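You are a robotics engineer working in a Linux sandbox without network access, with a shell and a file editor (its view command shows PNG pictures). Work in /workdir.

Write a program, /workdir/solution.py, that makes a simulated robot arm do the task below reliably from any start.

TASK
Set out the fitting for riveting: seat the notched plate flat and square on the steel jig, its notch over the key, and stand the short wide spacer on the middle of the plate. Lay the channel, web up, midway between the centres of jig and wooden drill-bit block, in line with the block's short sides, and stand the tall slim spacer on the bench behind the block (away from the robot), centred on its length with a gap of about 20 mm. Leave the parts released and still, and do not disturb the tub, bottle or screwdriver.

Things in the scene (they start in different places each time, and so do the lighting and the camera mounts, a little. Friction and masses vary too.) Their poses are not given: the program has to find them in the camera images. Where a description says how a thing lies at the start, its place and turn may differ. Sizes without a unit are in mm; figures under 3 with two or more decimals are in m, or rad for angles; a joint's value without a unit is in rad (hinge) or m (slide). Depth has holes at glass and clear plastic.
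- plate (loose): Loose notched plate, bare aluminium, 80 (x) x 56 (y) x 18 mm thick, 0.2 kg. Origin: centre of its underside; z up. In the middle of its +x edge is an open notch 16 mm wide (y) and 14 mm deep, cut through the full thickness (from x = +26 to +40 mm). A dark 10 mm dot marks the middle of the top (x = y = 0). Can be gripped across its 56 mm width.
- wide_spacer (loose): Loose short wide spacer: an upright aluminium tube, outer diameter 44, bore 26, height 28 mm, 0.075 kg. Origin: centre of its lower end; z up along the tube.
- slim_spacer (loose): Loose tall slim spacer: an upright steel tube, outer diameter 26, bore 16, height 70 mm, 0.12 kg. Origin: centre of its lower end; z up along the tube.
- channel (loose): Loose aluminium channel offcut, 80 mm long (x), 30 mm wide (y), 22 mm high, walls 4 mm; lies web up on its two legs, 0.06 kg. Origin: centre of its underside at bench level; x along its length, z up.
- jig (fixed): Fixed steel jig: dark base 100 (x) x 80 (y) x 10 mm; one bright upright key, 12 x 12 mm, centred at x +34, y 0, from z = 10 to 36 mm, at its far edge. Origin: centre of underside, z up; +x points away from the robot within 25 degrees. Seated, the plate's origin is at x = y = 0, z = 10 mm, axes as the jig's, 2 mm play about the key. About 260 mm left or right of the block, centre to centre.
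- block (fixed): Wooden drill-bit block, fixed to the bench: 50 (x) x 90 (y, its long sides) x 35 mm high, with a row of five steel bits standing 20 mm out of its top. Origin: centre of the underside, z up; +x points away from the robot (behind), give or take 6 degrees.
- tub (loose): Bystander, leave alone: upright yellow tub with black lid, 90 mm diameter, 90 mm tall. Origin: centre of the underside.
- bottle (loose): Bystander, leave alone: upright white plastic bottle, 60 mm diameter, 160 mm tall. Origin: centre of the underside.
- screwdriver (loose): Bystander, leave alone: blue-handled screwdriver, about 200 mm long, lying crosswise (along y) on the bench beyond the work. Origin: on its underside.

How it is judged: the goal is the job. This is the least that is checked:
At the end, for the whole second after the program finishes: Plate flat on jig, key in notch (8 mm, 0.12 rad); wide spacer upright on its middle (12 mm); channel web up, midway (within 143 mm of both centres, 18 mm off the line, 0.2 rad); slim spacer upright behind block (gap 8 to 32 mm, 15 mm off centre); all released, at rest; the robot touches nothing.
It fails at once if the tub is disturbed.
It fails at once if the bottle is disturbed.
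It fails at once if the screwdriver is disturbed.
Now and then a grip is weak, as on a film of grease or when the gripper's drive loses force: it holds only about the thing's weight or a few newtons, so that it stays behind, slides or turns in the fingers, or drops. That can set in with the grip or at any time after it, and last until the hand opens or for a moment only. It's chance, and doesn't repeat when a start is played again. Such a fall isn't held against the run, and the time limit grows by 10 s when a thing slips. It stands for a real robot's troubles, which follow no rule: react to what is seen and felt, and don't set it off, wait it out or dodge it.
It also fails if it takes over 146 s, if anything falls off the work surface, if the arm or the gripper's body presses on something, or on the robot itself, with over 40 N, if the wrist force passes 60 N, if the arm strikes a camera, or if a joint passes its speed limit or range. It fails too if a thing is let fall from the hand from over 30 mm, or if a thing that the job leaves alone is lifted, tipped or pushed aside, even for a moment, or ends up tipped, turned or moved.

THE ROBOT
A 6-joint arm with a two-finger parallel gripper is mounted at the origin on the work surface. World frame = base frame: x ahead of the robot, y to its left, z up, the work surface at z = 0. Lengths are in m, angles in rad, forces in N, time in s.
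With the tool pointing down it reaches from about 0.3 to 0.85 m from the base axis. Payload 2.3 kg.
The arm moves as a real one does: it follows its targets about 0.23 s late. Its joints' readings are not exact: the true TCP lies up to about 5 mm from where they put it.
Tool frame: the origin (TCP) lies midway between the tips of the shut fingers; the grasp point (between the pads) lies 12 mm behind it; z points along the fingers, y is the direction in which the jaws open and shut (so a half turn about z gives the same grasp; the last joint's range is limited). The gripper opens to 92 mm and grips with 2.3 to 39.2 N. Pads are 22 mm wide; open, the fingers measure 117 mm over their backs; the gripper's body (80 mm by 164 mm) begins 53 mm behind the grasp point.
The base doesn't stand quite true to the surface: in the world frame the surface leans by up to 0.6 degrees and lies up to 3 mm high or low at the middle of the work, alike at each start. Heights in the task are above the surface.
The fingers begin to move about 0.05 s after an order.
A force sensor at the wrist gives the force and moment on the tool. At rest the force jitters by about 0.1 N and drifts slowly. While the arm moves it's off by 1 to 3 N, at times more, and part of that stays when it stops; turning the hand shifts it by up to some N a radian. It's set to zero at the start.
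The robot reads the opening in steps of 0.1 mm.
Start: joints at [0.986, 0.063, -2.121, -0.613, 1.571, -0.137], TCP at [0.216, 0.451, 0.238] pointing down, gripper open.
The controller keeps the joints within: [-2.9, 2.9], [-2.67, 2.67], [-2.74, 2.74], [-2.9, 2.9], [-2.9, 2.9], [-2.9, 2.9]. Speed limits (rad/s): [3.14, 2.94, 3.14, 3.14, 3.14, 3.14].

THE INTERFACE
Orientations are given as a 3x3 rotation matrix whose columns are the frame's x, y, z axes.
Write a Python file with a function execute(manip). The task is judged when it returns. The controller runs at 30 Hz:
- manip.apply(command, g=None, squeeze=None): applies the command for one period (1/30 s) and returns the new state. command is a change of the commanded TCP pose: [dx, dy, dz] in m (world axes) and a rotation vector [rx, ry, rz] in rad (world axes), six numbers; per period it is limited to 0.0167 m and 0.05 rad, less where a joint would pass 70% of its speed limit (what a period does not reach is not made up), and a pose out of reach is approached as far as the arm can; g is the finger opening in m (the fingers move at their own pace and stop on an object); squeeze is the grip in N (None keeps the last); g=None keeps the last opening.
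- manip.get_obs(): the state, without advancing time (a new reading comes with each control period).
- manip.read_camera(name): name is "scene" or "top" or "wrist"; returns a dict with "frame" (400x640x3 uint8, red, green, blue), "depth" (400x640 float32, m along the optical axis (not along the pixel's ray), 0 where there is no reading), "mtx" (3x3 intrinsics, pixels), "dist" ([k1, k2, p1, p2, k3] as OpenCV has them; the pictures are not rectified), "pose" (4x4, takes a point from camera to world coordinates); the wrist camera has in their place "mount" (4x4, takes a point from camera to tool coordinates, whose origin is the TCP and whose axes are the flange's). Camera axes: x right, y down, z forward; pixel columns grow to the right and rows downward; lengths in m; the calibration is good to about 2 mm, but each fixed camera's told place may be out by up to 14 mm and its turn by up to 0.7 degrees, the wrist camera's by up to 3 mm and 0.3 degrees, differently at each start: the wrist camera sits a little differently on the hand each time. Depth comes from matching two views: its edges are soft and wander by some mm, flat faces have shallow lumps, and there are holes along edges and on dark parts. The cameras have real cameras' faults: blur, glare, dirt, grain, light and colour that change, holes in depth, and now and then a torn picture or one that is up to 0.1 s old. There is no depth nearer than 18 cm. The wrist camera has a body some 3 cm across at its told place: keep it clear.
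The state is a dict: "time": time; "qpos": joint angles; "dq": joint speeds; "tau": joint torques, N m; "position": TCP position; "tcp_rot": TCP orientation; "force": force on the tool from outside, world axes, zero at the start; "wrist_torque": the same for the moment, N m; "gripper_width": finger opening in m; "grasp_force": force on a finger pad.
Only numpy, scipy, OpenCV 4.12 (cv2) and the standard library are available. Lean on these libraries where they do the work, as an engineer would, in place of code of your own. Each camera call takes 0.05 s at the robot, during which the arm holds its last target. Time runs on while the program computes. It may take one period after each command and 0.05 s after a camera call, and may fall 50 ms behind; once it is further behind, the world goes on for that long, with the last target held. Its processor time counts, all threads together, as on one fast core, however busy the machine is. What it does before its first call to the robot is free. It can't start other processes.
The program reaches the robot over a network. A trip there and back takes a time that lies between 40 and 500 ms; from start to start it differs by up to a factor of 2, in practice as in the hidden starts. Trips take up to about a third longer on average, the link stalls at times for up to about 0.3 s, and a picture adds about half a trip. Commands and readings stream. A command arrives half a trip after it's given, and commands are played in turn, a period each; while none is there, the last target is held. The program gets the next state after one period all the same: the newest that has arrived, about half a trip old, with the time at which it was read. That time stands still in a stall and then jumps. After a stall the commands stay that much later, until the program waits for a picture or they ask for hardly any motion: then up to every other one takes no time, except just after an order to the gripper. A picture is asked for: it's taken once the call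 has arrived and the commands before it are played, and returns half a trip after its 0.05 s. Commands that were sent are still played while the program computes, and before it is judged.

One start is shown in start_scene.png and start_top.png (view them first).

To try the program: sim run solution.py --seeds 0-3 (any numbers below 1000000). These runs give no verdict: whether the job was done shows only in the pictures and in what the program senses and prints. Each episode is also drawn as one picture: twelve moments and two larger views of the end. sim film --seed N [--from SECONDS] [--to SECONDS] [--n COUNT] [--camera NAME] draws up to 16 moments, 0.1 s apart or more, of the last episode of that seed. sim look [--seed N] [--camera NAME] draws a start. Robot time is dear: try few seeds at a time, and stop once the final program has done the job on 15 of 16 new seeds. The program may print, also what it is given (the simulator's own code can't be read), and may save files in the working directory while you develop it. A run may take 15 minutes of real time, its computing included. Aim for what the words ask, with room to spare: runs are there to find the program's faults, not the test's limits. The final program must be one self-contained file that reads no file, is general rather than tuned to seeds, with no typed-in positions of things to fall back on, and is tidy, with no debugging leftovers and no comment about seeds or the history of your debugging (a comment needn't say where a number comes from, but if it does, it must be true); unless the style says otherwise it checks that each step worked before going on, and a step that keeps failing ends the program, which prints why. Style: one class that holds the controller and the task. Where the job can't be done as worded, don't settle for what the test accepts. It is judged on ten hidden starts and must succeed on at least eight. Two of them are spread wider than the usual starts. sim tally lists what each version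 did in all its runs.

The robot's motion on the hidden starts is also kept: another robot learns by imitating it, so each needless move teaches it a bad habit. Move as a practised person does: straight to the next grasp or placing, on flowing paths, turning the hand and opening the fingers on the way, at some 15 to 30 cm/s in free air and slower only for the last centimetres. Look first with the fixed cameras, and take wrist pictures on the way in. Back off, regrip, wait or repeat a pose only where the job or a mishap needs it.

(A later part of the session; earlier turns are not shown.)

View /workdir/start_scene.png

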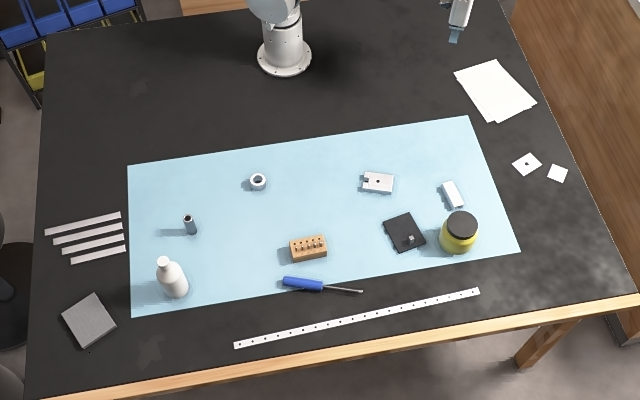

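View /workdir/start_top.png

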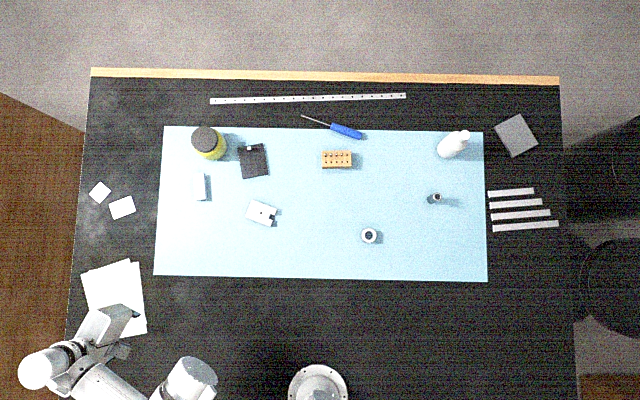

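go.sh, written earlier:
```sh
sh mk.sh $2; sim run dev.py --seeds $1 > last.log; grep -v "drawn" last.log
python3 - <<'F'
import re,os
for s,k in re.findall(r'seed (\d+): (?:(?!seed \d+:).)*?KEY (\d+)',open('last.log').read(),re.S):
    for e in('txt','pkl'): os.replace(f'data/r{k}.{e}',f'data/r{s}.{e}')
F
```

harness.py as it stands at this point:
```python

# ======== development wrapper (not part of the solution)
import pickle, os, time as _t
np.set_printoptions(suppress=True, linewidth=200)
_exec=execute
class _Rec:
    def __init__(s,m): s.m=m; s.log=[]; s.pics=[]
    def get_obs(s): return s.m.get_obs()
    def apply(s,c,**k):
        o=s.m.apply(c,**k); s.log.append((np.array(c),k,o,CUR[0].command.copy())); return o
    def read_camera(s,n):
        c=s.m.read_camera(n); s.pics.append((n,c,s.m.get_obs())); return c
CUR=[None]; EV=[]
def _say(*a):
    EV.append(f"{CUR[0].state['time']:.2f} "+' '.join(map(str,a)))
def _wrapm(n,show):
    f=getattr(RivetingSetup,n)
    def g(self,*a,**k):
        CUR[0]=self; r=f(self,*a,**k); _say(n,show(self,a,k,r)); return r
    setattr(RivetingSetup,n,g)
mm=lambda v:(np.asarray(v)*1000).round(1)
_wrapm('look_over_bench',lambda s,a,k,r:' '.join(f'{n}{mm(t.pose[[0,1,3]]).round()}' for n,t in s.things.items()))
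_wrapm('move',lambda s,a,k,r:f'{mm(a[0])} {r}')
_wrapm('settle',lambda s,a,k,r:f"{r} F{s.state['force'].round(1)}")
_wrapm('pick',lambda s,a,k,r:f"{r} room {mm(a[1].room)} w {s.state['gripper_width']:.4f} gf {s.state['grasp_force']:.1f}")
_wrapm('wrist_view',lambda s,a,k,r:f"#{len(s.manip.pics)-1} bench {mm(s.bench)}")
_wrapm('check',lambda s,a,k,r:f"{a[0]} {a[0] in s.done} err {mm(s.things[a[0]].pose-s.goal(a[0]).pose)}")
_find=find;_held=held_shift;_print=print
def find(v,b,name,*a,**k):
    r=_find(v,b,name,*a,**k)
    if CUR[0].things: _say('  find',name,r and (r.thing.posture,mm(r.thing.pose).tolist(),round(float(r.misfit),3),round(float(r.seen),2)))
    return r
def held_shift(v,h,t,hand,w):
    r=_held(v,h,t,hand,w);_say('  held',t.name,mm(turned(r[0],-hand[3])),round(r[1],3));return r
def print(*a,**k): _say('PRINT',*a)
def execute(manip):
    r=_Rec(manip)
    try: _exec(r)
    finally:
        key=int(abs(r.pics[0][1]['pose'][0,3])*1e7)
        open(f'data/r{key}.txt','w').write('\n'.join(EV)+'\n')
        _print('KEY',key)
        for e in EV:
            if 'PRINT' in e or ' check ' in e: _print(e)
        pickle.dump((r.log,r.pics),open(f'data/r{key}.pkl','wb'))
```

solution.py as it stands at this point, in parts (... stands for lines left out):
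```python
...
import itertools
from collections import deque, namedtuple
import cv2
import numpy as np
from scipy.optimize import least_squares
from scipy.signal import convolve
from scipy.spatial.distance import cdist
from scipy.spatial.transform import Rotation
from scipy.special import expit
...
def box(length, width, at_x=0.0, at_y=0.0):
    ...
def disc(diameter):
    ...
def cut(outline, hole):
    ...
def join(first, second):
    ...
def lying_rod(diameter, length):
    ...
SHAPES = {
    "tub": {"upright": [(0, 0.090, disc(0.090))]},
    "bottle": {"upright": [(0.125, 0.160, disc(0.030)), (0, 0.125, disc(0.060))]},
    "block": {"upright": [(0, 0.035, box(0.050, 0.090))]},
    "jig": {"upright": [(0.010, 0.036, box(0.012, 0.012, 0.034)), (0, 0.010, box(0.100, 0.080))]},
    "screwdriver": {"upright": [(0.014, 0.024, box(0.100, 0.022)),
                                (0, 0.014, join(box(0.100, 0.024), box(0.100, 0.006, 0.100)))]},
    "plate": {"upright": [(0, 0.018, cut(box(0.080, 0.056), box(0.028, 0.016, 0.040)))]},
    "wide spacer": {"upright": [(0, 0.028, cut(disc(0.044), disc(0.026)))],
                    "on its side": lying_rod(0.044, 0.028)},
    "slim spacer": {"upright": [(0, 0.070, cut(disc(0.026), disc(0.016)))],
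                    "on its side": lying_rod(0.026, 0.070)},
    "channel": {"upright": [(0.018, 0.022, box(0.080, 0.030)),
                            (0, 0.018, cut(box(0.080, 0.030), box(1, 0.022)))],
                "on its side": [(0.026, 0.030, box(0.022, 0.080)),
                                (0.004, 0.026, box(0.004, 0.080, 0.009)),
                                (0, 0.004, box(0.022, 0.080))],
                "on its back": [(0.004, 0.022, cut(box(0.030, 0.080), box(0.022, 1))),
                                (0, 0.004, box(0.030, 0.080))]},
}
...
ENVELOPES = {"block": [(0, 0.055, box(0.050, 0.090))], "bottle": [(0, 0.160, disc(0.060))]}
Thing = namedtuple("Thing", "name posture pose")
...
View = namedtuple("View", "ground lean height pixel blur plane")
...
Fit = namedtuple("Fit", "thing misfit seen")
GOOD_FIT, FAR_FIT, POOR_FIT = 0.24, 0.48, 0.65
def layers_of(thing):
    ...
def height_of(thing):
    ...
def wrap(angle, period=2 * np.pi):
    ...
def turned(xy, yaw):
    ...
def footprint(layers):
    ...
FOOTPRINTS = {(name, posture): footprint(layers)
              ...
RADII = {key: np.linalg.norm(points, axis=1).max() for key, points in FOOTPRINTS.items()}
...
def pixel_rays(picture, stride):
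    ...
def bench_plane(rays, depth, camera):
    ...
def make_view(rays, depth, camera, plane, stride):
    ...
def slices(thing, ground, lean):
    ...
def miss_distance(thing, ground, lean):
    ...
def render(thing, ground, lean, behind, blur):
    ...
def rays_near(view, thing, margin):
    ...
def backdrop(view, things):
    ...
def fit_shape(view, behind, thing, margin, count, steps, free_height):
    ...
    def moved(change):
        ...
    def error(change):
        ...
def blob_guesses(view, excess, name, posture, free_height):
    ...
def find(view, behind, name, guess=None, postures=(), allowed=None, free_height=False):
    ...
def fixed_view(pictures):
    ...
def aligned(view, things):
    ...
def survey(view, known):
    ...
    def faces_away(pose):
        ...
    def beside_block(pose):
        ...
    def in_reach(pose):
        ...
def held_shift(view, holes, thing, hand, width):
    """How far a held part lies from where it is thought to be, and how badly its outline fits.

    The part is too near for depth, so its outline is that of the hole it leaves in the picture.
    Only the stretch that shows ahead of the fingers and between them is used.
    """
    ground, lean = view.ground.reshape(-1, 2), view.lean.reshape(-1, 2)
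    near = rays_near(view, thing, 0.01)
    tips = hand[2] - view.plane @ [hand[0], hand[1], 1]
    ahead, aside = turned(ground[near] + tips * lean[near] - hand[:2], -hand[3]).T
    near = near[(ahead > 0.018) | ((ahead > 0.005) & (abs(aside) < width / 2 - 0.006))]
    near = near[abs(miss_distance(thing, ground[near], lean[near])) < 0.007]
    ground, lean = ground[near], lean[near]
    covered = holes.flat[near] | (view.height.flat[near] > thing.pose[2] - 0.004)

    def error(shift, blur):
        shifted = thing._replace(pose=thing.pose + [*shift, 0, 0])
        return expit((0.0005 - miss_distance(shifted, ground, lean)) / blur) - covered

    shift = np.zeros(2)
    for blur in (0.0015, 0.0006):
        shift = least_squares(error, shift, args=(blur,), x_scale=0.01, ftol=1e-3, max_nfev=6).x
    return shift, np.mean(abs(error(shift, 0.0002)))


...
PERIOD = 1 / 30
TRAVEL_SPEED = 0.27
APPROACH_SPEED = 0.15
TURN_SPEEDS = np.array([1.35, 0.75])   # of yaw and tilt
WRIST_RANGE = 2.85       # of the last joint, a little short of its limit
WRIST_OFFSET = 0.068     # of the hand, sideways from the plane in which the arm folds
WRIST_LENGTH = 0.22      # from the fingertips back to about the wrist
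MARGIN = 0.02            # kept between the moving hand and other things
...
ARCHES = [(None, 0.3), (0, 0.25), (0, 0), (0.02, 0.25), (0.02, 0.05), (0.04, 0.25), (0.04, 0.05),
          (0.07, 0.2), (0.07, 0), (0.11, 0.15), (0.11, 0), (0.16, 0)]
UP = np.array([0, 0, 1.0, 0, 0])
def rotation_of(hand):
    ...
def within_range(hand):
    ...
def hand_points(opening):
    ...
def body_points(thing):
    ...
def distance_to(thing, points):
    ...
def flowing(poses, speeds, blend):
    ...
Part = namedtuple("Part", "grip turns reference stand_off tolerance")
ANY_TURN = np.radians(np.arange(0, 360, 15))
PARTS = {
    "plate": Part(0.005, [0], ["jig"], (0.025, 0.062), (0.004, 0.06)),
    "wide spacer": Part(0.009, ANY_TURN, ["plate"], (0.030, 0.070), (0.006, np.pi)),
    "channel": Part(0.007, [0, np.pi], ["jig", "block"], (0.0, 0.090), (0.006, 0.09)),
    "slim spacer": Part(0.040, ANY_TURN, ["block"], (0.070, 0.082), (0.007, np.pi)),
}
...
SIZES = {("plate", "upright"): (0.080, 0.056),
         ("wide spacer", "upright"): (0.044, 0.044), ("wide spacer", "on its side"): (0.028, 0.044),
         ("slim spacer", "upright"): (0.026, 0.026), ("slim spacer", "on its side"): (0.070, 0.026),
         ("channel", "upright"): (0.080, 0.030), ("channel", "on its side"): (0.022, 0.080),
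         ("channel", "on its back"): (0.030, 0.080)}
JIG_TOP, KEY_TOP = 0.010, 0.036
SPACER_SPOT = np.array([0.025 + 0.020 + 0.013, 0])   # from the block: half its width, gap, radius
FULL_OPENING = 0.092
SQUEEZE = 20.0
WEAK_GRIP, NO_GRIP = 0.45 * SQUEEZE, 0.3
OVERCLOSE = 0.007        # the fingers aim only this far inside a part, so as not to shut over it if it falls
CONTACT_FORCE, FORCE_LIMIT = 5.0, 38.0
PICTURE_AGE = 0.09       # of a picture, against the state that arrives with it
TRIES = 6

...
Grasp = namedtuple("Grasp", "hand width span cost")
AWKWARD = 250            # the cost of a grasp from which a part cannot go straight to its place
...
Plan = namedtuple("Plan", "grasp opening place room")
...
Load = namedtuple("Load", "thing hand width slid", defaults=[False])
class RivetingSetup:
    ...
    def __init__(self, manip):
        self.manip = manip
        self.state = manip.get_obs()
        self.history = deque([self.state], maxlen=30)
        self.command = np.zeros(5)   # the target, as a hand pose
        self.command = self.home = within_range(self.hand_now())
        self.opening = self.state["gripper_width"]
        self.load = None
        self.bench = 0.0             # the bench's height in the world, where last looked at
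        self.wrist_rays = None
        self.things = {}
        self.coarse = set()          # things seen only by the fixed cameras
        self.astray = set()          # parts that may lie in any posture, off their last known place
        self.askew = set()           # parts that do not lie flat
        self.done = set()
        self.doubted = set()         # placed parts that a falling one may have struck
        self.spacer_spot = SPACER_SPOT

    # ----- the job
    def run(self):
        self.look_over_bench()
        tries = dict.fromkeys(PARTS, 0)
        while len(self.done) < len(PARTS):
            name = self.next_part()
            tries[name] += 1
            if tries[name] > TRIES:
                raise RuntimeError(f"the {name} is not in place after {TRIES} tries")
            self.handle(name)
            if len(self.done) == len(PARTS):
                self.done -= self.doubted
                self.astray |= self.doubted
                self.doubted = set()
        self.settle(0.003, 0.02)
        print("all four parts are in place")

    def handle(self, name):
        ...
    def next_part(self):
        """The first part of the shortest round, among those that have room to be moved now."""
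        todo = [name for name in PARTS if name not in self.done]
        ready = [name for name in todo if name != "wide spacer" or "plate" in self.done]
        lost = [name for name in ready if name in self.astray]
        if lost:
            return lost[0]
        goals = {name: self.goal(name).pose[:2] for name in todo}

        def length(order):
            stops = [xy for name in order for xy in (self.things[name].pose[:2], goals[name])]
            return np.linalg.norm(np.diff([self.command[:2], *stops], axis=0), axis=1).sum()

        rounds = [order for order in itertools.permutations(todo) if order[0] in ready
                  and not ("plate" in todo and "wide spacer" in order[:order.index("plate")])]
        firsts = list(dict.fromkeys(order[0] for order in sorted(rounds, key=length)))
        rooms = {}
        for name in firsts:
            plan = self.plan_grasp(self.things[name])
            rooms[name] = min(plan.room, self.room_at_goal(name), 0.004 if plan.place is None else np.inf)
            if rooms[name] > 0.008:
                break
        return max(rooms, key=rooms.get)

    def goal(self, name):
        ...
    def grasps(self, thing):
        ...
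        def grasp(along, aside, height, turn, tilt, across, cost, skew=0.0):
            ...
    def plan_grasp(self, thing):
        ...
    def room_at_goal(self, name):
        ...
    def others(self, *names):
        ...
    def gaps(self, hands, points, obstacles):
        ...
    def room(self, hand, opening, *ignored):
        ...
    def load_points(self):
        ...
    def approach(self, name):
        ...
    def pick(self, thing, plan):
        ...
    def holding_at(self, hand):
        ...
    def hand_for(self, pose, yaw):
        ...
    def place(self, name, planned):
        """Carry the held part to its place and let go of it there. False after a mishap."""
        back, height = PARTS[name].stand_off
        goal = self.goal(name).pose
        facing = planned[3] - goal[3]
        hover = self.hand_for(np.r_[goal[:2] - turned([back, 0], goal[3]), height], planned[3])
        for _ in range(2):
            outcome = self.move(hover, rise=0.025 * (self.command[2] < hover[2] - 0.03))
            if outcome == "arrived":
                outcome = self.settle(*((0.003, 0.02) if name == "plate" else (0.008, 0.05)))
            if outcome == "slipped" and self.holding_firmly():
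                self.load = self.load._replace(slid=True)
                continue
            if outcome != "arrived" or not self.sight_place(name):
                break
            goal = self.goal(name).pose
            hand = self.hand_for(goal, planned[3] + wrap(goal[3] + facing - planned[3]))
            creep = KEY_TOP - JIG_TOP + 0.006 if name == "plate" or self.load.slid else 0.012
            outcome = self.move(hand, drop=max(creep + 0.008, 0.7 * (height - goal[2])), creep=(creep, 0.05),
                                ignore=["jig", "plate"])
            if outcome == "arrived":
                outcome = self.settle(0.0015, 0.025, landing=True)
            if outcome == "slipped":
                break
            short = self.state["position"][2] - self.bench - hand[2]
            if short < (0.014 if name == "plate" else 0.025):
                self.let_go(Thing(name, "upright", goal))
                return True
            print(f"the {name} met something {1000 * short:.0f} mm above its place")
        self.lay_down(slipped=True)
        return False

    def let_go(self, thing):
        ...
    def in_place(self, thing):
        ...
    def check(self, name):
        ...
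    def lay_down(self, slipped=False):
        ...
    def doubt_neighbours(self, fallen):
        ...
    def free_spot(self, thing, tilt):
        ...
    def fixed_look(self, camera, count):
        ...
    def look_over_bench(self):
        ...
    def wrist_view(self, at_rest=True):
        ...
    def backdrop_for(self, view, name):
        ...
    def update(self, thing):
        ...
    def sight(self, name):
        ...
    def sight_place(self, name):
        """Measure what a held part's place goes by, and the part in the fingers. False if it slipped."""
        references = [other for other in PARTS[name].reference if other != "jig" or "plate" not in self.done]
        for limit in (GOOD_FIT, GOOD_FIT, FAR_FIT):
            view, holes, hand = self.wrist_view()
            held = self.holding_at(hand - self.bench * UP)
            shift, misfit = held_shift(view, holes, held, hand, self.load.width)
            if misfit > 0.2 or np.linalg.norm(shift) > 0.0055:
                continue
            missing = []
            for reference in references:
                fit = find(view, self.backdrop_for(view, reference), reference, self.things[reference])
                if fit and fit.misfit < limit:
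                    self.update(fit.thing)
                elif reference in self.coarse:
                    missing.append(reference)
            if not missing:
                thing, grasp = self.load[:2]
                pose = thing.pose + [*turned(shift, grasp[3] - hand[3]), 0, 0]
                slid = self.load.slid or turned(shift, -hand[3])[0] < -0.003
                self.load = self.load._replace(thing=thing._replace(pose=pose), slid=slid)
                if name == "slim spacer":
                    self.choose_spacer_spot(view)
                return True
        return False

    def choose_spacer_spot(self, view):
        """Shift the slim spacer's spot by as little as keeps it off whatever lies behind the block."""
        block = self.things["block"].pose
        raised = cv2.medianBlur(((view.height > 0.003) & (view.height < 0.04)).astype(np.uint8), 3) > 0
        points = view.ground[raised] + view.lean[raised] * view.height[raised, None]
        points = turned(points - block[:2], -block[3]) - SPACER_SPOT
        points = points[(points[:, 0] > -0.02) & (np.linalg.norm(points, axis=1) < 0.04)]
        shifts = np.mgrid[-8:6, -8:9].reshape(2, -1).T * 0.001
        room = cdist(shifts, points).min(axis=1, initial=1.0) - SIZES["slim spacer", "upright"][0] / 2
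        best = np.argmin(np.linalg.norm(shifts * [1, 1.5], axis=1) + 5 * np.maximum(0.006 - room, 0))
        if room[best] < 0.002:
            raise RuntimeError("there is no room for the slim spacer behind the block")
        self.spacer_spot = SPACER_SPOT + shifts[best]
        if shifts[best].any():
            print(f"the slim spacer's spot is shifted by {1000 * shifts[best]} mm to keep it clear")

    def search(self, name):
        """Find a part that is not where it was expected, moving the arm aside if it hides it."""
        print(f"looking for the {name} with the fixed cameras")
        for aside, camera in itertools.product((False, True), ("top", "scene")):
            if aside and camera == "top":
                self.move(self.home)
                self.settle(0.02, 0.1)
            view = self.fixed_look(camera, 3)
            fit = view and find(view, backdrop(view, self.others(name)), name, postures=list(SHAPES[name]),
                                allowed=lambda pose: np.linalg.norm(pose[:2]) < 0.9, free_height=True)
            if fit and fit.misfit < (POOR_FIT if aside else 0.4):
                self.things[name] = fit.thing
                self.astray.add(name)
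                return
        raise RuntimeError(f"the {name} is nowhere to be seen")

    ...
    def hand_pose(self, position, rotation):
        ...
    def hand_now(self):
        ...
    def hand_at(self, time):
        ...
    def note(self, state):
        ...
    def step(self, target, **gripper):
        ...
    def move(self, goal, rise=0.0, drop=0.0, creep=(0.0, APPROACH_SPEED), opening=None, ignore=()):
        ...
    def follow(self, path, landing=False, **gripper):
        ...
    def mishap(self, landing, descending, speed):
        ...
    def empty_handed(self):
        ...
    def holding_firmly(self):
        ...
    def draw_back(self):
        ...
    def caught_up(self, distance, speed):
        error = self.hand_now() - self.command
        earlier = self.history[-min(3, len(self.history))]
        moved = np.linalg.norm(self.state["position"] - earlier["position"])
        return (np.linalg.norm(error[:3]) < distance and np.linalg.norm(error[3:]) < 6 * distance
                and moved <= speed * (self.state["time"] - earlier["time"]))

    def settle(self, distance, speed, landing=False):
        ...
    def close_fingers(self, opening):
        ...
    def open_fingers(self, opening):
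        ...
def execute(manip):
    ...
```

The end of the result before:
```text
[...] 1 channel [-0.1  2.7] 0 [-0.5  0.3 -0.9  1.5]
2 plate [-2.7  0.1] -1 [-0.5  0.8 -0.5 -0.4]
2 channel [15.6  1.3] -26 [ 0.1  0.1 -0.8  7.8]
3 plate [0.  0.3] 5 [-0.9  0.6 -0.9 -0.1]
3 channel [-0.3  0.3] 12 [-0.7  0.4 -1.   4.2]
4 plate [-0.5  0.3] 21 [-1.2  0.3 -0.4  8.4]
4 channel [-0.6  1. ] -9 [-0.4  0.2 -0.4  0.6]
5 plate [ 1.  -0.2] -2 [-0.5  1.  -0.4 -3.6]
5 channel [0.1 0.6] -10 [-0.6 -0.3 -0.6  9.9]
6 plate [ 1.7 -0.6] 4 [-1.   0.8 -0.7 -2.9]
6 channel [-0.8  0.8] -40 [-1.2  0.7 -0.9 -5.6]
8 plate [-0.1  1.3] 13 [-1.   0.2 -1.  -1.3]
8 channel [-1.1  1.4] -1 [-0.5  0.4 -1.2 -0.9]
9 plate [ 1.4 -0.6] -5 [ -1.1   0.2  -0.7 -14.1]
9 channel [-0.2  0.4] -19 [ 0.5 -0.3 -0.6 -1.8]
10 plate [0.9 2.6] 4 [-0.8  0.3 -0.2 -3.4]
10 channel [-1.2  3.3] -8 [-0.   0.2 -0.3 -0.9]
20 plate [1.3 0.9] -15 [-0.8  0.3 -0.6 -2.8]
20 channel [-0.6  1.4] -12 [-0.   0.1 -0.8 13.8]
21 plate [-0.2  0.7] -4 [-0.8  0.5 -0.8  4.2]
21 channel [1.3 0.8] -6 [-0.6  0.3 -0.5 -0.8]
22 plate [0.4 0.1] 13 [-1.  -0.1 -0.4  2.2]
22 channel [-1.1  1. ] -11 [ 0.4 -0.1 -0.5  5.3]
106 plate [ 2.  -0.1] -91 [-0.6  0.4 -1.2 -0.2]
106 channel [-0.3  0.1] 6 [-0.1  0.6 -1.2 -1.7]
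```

```bash
cd /workdir; python3 - <<'E'
s=open('solution.py').read()
def R(a,b):
    global s
    assert s.count(a)==1,a
    s=s.replace(a,b)
def B(a,b,new):
    global s
    i=s.index(a);j=s.index(b,i);s=s[:i]+new+s[j:]
R('''"""How far a held part lies from where it is thought to be, and how badly its outline fits.''','''"""The change to a held part's pose that the picture calls for, and how badly its outline fits.''')
B('''    def error(shift, blur):''','''# ------''','''    swell = 0.001 * (holes.flat[near].sum() / max(covered.sum(), 1) - 0.5)   # holes are a little too large

    def change(values):
        return np.array([values[0], values[1], 0, 30 * sum(values[2:])])

    def error(values, blur):
        moved = thing._replace(pose=thing.pose + change(values))
        return expit((swell - miss_distance(moved, ground, lean)) / blur) - covered

    def refined(values, blur):
        return least_squares(error, values, args=(blur,), x_scale=0.01, ftol=1e-3, max_nfev=6).x

    # Only the plate shows enough of itself for its yaw, and a small change to that is noise.
    values = refined(refined(np.zeros(3 if thing.name == "plate" else 2), 0.0015), 0.0006)
    if 0 < abs(change(values)[3]) < 0.025:
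        values = refined(values[:2], 0.0006)
    return change(values), np.mean(abs(error(values, 0.0002)))


''')
R("np.linalg.norm(shift) > 0.0055","np.linalg.norm(shift[:2]) > 0.0055")
R("[*turned(shift, grasp[3] - hand[3]), 0, 0]","[*turned(shift[:2], grasp[3] - hand[3]), 0, shift[3]]")
R("turned(shift, -hand[3])[0]","turned(shift[:2], -hand[3])[0]")
R('''        facing = planned[3] - goal[3]
''','')
R('''            hand = self.hand_for(goal, planned[3] + wrap(goal[3] + facing - planned[3]))
''','''            turn = goal[3] - self.holding_at(planned).pose[3] + np.array(PARTS[name].turns)
            hand = self.hand_for(goal, planned[3] + min(wrap(turn), key=abs) * (PARTS[name].turns is not ANY_TURN))
''')
R('''            hand = self.hand_for(goal, planned[3] + min(wrap(turn), key=abs) * (PARTS[name].turns is not ANY_TURN))
''','''            turn = 0 if PARTS[name].turns is ANY_TURN else min(wrap(turns), key=abs)
            hand = self.hand_for(goal, planned[3] + turn)
''')
R("            turn = goal[3] - self.holding_at","            turns = goal[3] - self.holding_at")
R('''not self.sight_place(name):
                break
''','''not self.sight_place(name):
                break
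            if name in self.left_out:
                self.lay_down()
                return False
''')
B("    def choose_spacer_spot","    def search",'''    def choose_spacer_spot(self, view):
        """Keep the slim spacer's spot off whatever lies behind the block, or leave the spacer out."""
        block = self.things["block"].pose
        raised = cv2.medianBlur(((view.height > 0.003) & (view.height < 0.04)).astype(np.uint8), 3) > 0
        points = view.ground[raised] + view.lean[raised] * view.height[raised, None]
        points = turned(points - block[:2], -block[3]) - SPACER_SPOT
        points = points[(points[:, 0] > -0.02) & (np.linalg.norm(points, axis=1) < 0.04)]
        shifts = np.array(list(itertools.product(np.linspace(-SPACER_LEEWAY, SPACER_LEEWAY, 11), repeat=2)))
        room = cdist(shifts, points).min(axis=1, initial=1.0) - SIZES["slim spacer", "upright"][0] / 2
        best = np.argmin(np.linalg.norm(shifts * [1, 1.5], axis=1) + 5 * np.maximum(0.005 - room, 0))
        if room[best] < 0.002:
            self.left_out["slim spacer"] = "something lies on its spot behind the block"
            return
        self.spacer_spot = SPACER_SPOT + shifts[best]
        if np.linalg.norm(shifts[best]) > 0.0005:
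            print(f"the slim spacer's spot is shifted by {(1000 * shifts[best]).round()} mm to keep it clear")

''')
R("FULL_OPENING = 0.092\n","SPACER_LEEWAY = 0.005    # the most that still leaves it centred, with a gap of about 20 mm\nFULL_OPENING = 0.092\n")
R('''        self.spacer_spot = SPACER_SPOT

''','''        self.left_out = {}           # parts that cannot go where they should, and why
        self.spacer_spot = SPACER_SPOT

''')
R("while len(self.done) < len(PARTS):","while self.todo():")
R("if len(self.done) == len(PARTS):","if not self.todo():")
R('''        print("all four parts are in place")
''','''        for name, reason in self.left_out.items():
            raise RuntimeError(f"the {name} is not in place, because {reason}")
        print("all four parts are in place")

    def todo(self):
        return [name for name in PARTS if name not in self.done and name not in self.left_out]
''')
R('''        for name, reason in self.left_out.items():
            raise RuntimeError(f"the {name} is not in place, because {reason}")
''','''        if self.left_out:
            raise RuntimeError("; ".join(f"the {name} is left out, as {reason}"
                                         for name, reason in self.left_out.items()))
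''')
R("todo = [name for name in PARTS if name not in self.done]","todo = self.todo()")
R('''        moved = np.linalg.norm(self.state["position"] - earlier["position"])
''','''        turn = Rotation.from_matrix(self.state["tcp_rot"] @ earlier["tcp_rot"].T).magnitude()
        moved = max(np.linalg.norm(self.state["position"] - earlier["position"]), 0.3 * turn)
''')
open('solution.py','w').write(s)
s=open('harness.py').read()
R("mm(turned(r[0],-hand[3]))","mm(turned(r[0][:2],-hand[3])),mm(r[0][3])")
open('harness.py','w').write(s)
E
awk 'length>110' solution.py; sh go.sh 105-106; grep -hE "held|pick " data/r10[56].txt
```

```text
seed 105: ran (33.12 s, 0.56 s of it while the program computed)
  peaks (forces smoothed over 0.04 s; joint_speed as a share of its limit): {'wrist_N': 14.03, 'joint_speed': 0.53}
  printed:
    KEY 4211479
    16.84 check channel True err [-0.6  0.2 -0.7  8.5]
    24.33 check plate True err [-0.3  0.2 -0.9  3.4]
    31.65 check wide spacer True err [-0.3  0.8 -1.9 -0. ]
    31.74 PRINT stopped: the slim spacer is left out, as something lies on its spot behind the block
seed 106: ran (35.67 s, 0.68 s of it while the program computed)
  peaks (forces smoothed over 0.04 s; joint_speed as a share of its limit): {'wrist_N': 16.63, 'joint_speed': 0.41}
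  printed:
    KEY 4173976
    9.77 check channel True err [-0.1  0.5 -1.1  0.6]
    17.27 check slim spacer True err [ 0.2  0.3 -3.1  0. ]
    27.91 check plate True err [-0.8  0.6 -1.3 -6.5]
    34.19 check wide spacer True err [ 0.2  0.8 -3.   0. ]
    34.30 PRINT all four parts are in place
2 run
4.54 pick True room 22.0 w 0.0258 gf 19.6
6.51   held slim spacer [-2.3 -0.5] 0.0 0.019
12.41 pick True room 17.0 w 0.0298 gf 20.0
14.44   held channel [ 0.5 -1.6] 0.0 0.043
19.94 pick True room 57.2 w 0.0559 gf 20.0
21.98   held plate [-0.1 -1.9] 0.0 0.047
27.52 pick True room 15.3 w 0.0438 gf 20.0
29.52   held wide spacer [-0.7 -2.2] 0.0 0.017
5.05 pick True room 17.0 w 0.0298 gf 20.0
7.38   held channel [0.2 0.4] 0.0 0.046
12.80 pick True room 10.8 w 0.0261 gf 19.9
14.48   held slim spacer [-1.5 -1.1] 0.0 0.018
22.17 pick True room 53.7 w 0.0568 gf 19.4
25.64   held plate [0.7 0.3] 0.0 0.04
30.72 pick True room 47.3 w 0.0430 gf 20.0
32.14   held wide spacer [-0.3 -0.2] 0.0 0.033
```

```bash
cd /workdir; sim run solution.py --seeds 200-215 > f2.log; grep -v -E "drawn|printed" f2.log | sed 's/(forces.*limit)//'; sim tally | tail -3
```

```text
seed 200: ran (40.38 s, 0.28 s of it while the program computed)
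  peaks : {'wrist_N': 15.72, 'joint_speed': 0.42}
    the wide spacer slipped out of the fingers
    all four parts are in place
seed 201: ran (36.39 s, 0.3 s of it while the program computed)
  peaks : {'wrist_N': 14.72, 'joint_speed': 0.49}
    all four parts are in place
seed 202: ran (35.91 s, 0.32 s of it while the program computed)
  peaks : {'wrist_N': 10.44, 'joint_speed': 0.39}
    all four parts are in place
seed 203: ran (33.23 s, 0.3 s of it while the program computed)
  peaks : {'wrist_N': 13.1, 'joint_speed': 0.52}
    all four parts are in place
seed 204: ran (41.98 s, 0.28 s of it while the program computed)
  peaks : {'wrist_N': 19.0, 'joint_speed': 0.31}
    the plate slipped out of the fingers
    the plate slipped out of the fingers
    all four parts are in place
seed 205: ran (34.98 s, 0.3 s of it while the program computed)
  peaks : {'wrist_N': 12.29, 'joint_speed': 0.29}
    all four parts are in place
seed 206: ran (35.12 s, 0.3 s of it while the program computed)
  peaks : {'wrist_N': 15.04, 'joint_speed': 0.49}
    all four parts are in place
seed 207: ran (48.8 s, 0.47 s of it while the program computed)
  peaks : {'wrist_N': 9.73, 'joint_speed': 0.43}
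    putting the channel down to grip it afresh
    all four parts are in place
seed 208: ran (38.84 s, 0.33 s of it while the program computed)
  peaks : {'wrist_N': 19.04, 'joint_speed': 0.43}
    the channel slipped out of the fingers
    all four parts are in place
seed 209: ran (33.87 s, 0.44 s of it while the program computed)
  peaks : {'wrist_N': 18.32, 'joint_speed': 0.36}
    all four parts are in place
seed 210: ran (36.06 s, 0.24 s of it while the program computed)
  peaks : {'wrist_N': 15.63, 'joint_speed': 0.52}
    all four parts are in place
seed 211: ran (36.4 s, 0.34 s of it while the program computed)
  peaks : {'wrist_N': 21.48, 'joint_speed': 0.25}
    all four parts are in place
seed 212: ran (33.36 s, 0.33 s of it while the program computed)
  peaks : {'wrist_N': 14.83, 'joint_speed': 0.55}
    all four parts are in place
seed 213: ran (33.8 s, 0.34 s of it while the program computed)
  peaks : {'wrist_N': 13.65, 'joint_speed': 0.35}
    all four parts are in place
seed 214: ran (36.99 s, 0.47 s of it while the program computed)
  peaks : {'wrist_N': 12.54, 'joint_speed': 0.49}
    all four parts are in place
seed 215: ran (38.08 s, 0.29 s of it while the program computed)
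  peaks : {'wrist_N': 18.94, 'joint_speed': 0.28}
    putting the wide spacer down to grip it afresh
    all four parts are in place
16 run
version 15, dev.py: 1 runs, on seeds 103; peak wrist force 7 N, highest fall 0 mm, largest shift of a thing to be left alone 0 mm
version 16, dev.py: 2 runs, on seeds 105-106; peak wrist force 17 N, highest fall 0 mm, largest shift of a thing to be left alone 0 mm
version 17, solution.py as it stands: 16 runs, on seeds 200-215; peak wrist force 22 N, highest fall 0 mm, largest shift of a thing to be left alone 0 mm
```

```bash
cd /workdir; python3 - <<'E'
import cv2,re,numpy as np
F=re.findall(r'picture: (\S+)',open('f2.log').read())
for k in (0,1):
    t=[]
    for f in F[8*k:8*k+8]:
        im=cv2.imread(f);w=cv2.resize(im[675:,:600],(480,360));top=cv2.resize(im[740:965,750:1050],(480,360),interpolation=cv2.INTER_CUBIC)
        x=np.hstack([w,top]);cv2.putText(x,f[-7:-4],(400,30),0,1,(0,0,255),2);t.append(x)
    cv2.imwrite(f'end{k}.png',np.vstack([np.hstack(t[i:i+2]) for i in range(0,8,2)]))
E
sim tally | cut -c1-190 | sed -n 11,14p; grep -nE "DBG|seed|open\(|pickle" solution.py; wc -l solution.py; python3 - <<'E'
import ast,re
s=open('/workdir/solution.py').read();t=ast.parse(s)
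names=[n.name for n in ast.walk(t) if isinstance(n,ast.FunctionDef)]+re.findall(r'\b[A-Z][A-Z_]{2,}\b',s)+[a.asname or a.name for n in ast.walk(t) if isinstance(n,(ast.Import,ast.ImportFrom)) for a in n.names]
print('used once:',{n for n in names if len(re.findall(r'\b'+n+r'\b',s))<2})
E
```

View /workdir/end0.png

View /workdir/end1.png

```text
version 15, dev.py: 1 runs, on seeds 103; peak wrist force 7 N, highest fall 0 mm, largest shift of a thing to be left alone 0 mm
version 16, dev.py: 2 runs, on seeds 105-106; peak wrist force 17 N, highest fall 0 mm, largest shift of a thing to be left alone 0 mm
version 17, solution.py as it stands: 16 runs, on seeds 200-215; peak wrist force 22 N, highest fall 0 mm, largest shift of a thing to be left alone 0 mm
1191 solution.py
used once: {'MORPH_CLOSE', 'execute', 'CC_STAT_AREA', '__init__', 'MORPH_OPEN'}
```

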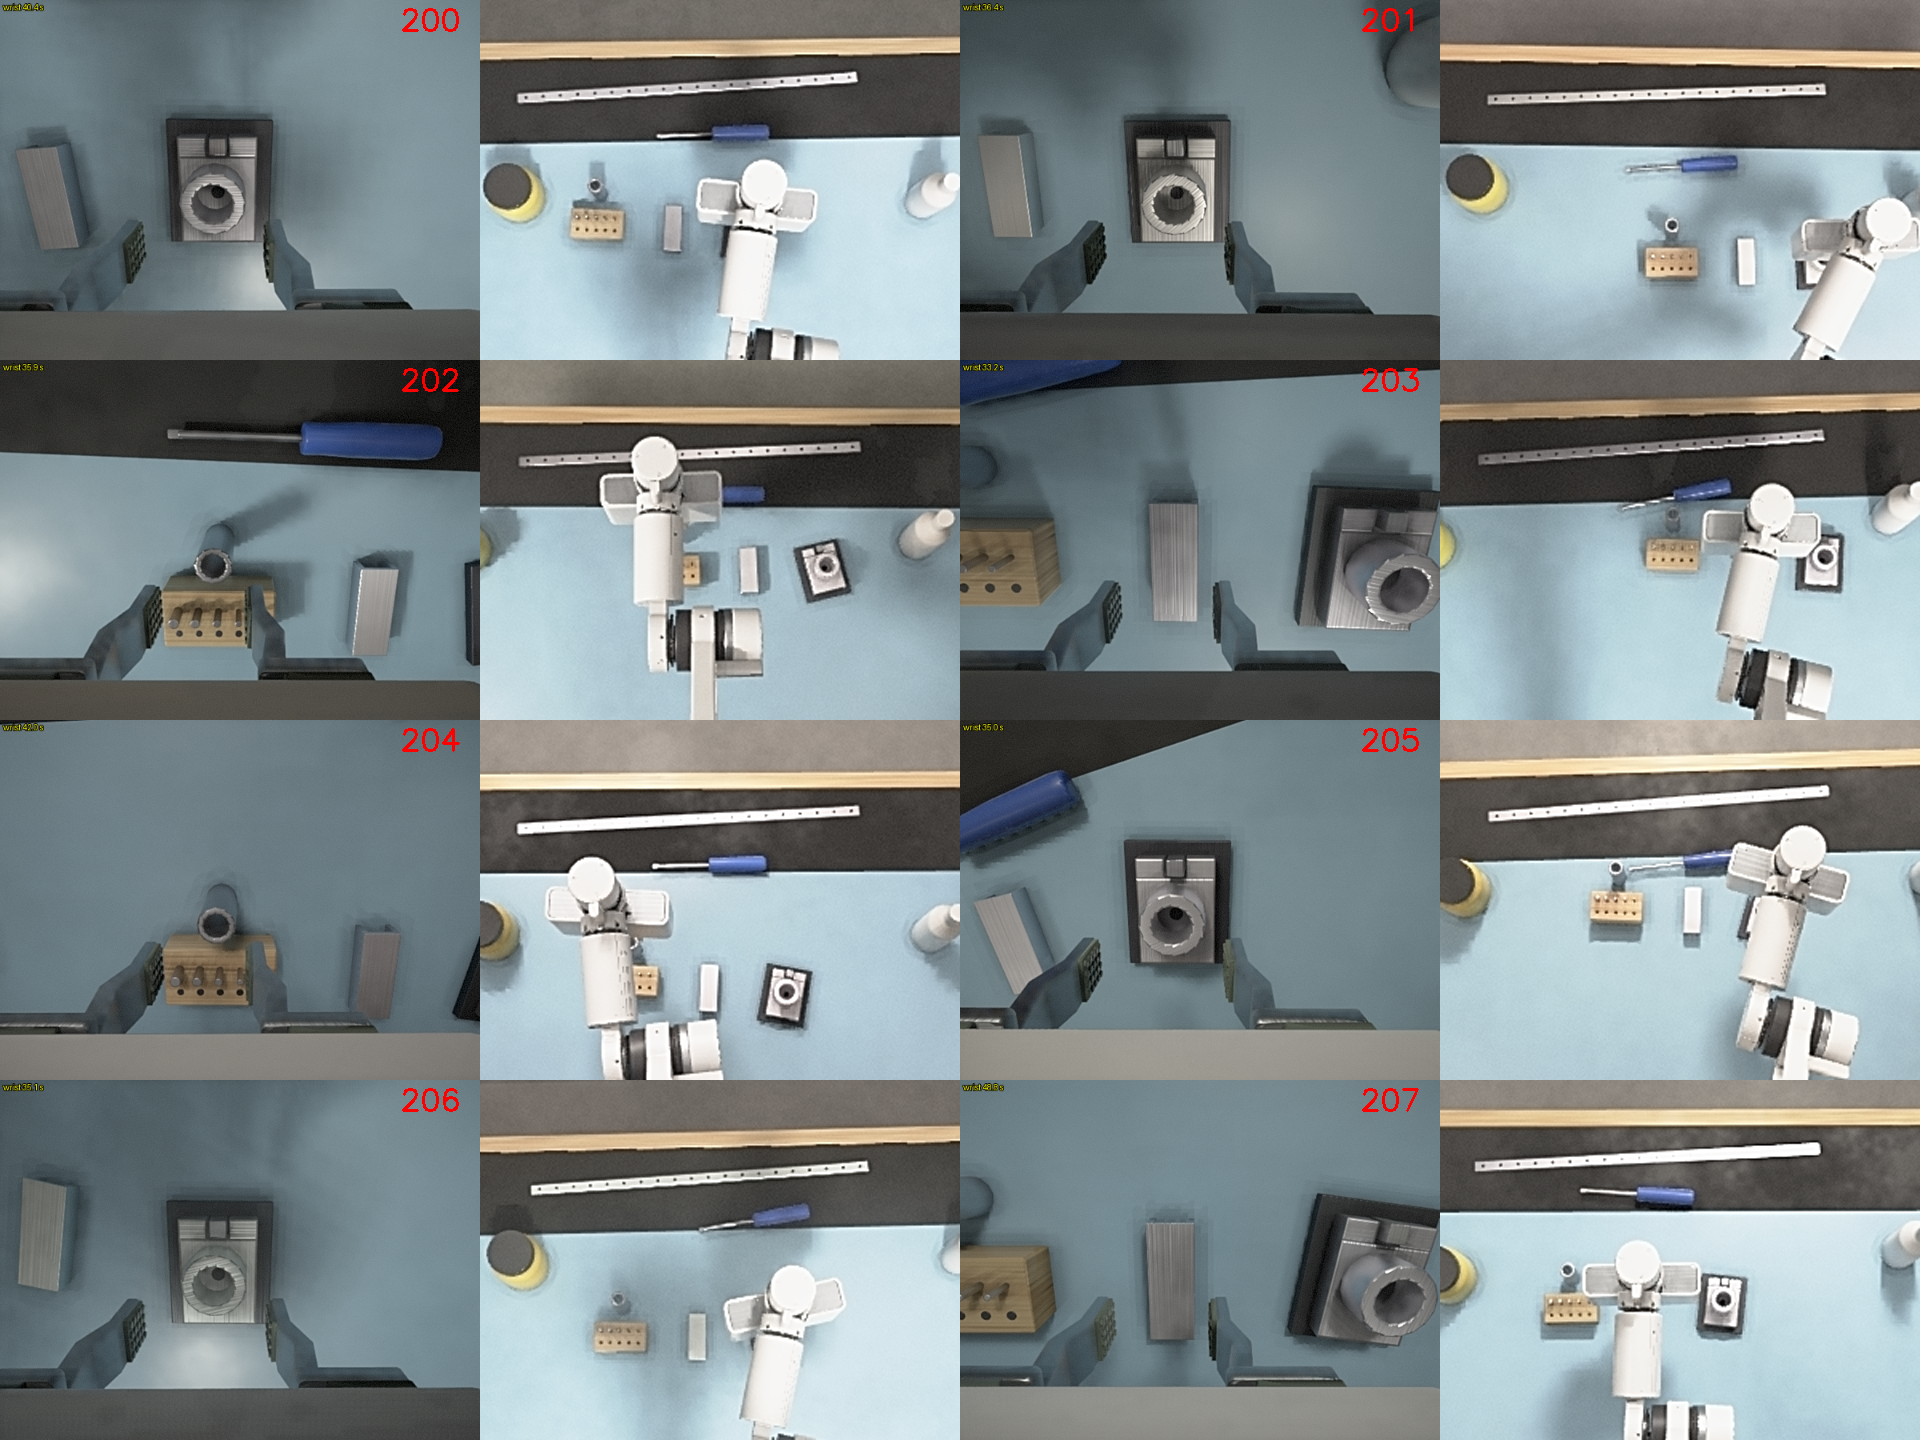

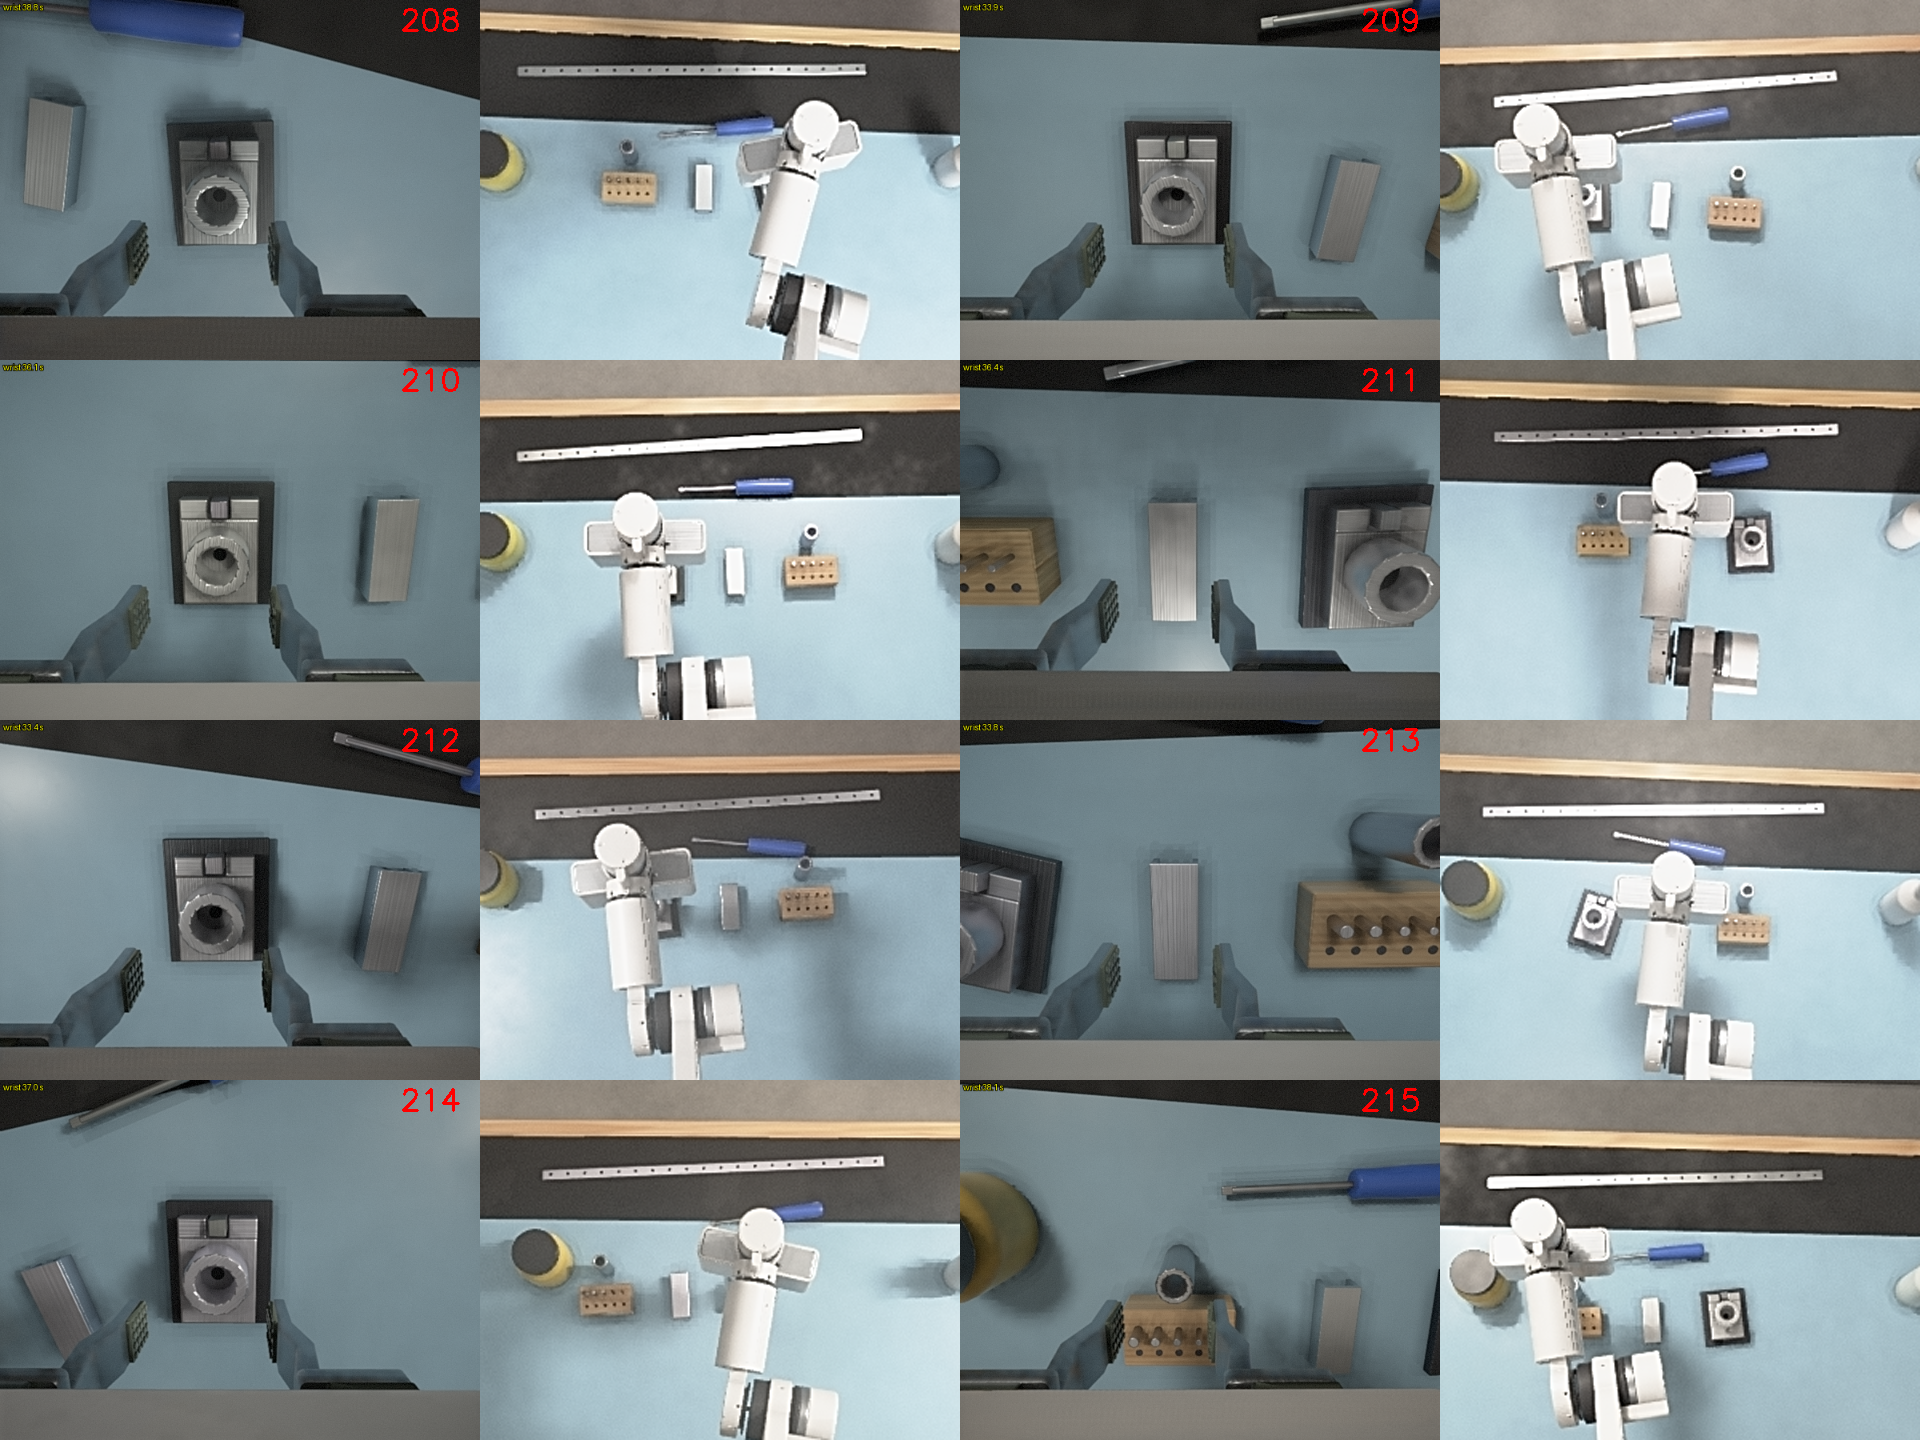

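```bash
cd /workdir; grep -oE "^\s*(def|class) \w+" solution.py | sort | uniq -d; grep -c "^class" solution.py; grep -c "^$" solution.py; sed -n '/^def held_shift/,/^def rotation_of/p' solution.py; sim tally | grep -oE "version [0-9]+|[0-9]+ runs|peak.*" | paste - - - | tail -14; sim tally | head -4
```

```text
    def error
1
157
def held_shift(view, holes, thing, hand, width):
    """The change to a held part's pose that the picture calls for, and how badly its outline fits.

    The part is too near for depth, so its outline is that of the hole it leaves in the picture.
    Only the stretch that shows ahead of the fingers and between them is used.
    """
    ground, lean = view.ground.reshape(-1, 2), view.lean.reshape(-1, 2)
    near = rays_near(view, thing, 0.01)
    tips = hand[2] - view.plane @ [hand[0], hand[1], 1]
    ahead, aside = turned(ground[near] + tips * lean[near] - hand[:2], -hand[3]).T
    near = near[(ahead > 0.018) | ((ahead > 0.005) & (abs(aside) < width / 2 - 0.006))]
    near = near[abs(miss_distance(thing, ground[near], lean[near])) < 0.007]
    ground, lean = ground[near], lean[near]
    covered = holes.flat[near] | (view.height.flat[near] > thing.pose[2] - 0.004)

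    swell = 0.001 * (holes.flat[near].sum() / max(covered.sum(), 1) - 0.5)   # holes are a little too large

    def change(values):
        return np.array([values[0], values[1], 0, 30 * sum(values[2:])])

    def error(values, blur):
        moved = thing._replace(pose=thing.pose + change(values))
        return expit((swell - miss_distance(moved, ground, lean)) / blur) - covered

    def refined(values, blur):
        return least_squares(error, values, args=(blur,), x_scale=0.01, ftol=1e-3, max_nfev=6).x

    # Only the plate shows enough of itself for its yaw, and a small change to that is noise.
    values = refined(refined(np.zeros(3 if thing.name == "plate" else 2), 0.0015), 0.0006)
    if 0 < abs(change(values)[3]) < 0.025:
        values = refined(values[:2], 0.0006)
    return change(values), np.mean(abs(error(values, 0.0002)))


# ---------------------------------------------------------------------------------------------
# Moving

PERIOD = 1 / 30
TRAVEL_SPEED = 0.27
APPROACH_SPEED = 0.15
TURN_SPEEDS = np.array([1.35, 0.75])   # of yaw and tilt
WRIST_RANGE = 2.85       # of the last joint, a little short of its limit
WRIST_OFFSET = 0.068     # of the hand, sideways from the plane in which the arm folds
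WRIST_LENGTH = 0.22      # from the fingertips back to about the wrist
MARGIN = 0.02            # kept between the moving hand and other things
# Paths to try, the shortest first: how far above the higher end to travel (None: straight), and the
# share of the way spent getting up there.
ARCHES = [(None, 0.3), (0, 0.25), (0, 0), (0.02, 0.25), (0.02, 0.05), (0.04, 0.25), (0.04, 0.05),
          (0.07, 0.2), (0.07, 0), (0.11, 0.15), (0.11, 0), (0.16, 0)]
UP = np.array([0, 0, 1.0, 0, 0])


def rotation_of(hand):
20 runs	version 6	2 runs
peak wrist force 13 N, highest fall 0 mm, largest shift of a thing to be left alone 0 mm	version 7	6 runs
peak wrist force 22 N, highest fall 0 mm, largest shift of a thing to be left alone 0 mm	version 8	1 runs
peak wrist force 15 N, highest fall 0 mm, largest shift of a thing to be left alone 0 mm	version 9	1 runs
peak wrist force 7 N, highest fall 57 mm, largest shift of a thing to be left alone 0 mm	version 10	1 runs
peak wrist force 14 N, highest fall 48 mm, largest shift of a thing to be left alone 0 mm	version 11	1 runs
peak wrist force 34 N, highest fall 4 mm, largest shift of a thing to be left alone 0 mm	version 12	5 runs
peak wrist force 23 N, highest fall 0 mm, largest shift of a thing to be left alone 0 mm	version 13	8 runs
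peak wrist force 22 N, highest fall 0 mm, largest shift of a thing to be left alone 0 mm	version 14	2 runs
peak wrist force 17 N, highest fall 0 mm, largest shift of a thing to be left alone 0 mm	version 15	1 runs
peak wrist force 7 N, highest fall 0 mm, largest shift of a thing to be left alone 0 mm	version 16	2 runs
peak wrist force 17 N, highest fall 0 mm, largest shift of a thing to be left alone 0 mm	version 17	16 runs
peak wrist force 22 N, highest fall 0 mm, largest shift of a thing to be left alone 0 mm		
versions 1-5: 20 runs
version 6, dev.py: 2 runs, on seeds 9-10; peak wrist force 13 N, highest fall 0 mm, largest shift of a thing to be left alone 0 mm
version 7, dev.py: 6 runs, on seeds 6-11; peak wrist force 22 N, highest fall 0 mm, largest shift of a thing to be left alone 0 mm
version 8, dev.py: 1 runs, on seeds 9; peak wrist force 15 N, highest fall 0 mm, largest shift of a thing to be left alone 0 mm
```

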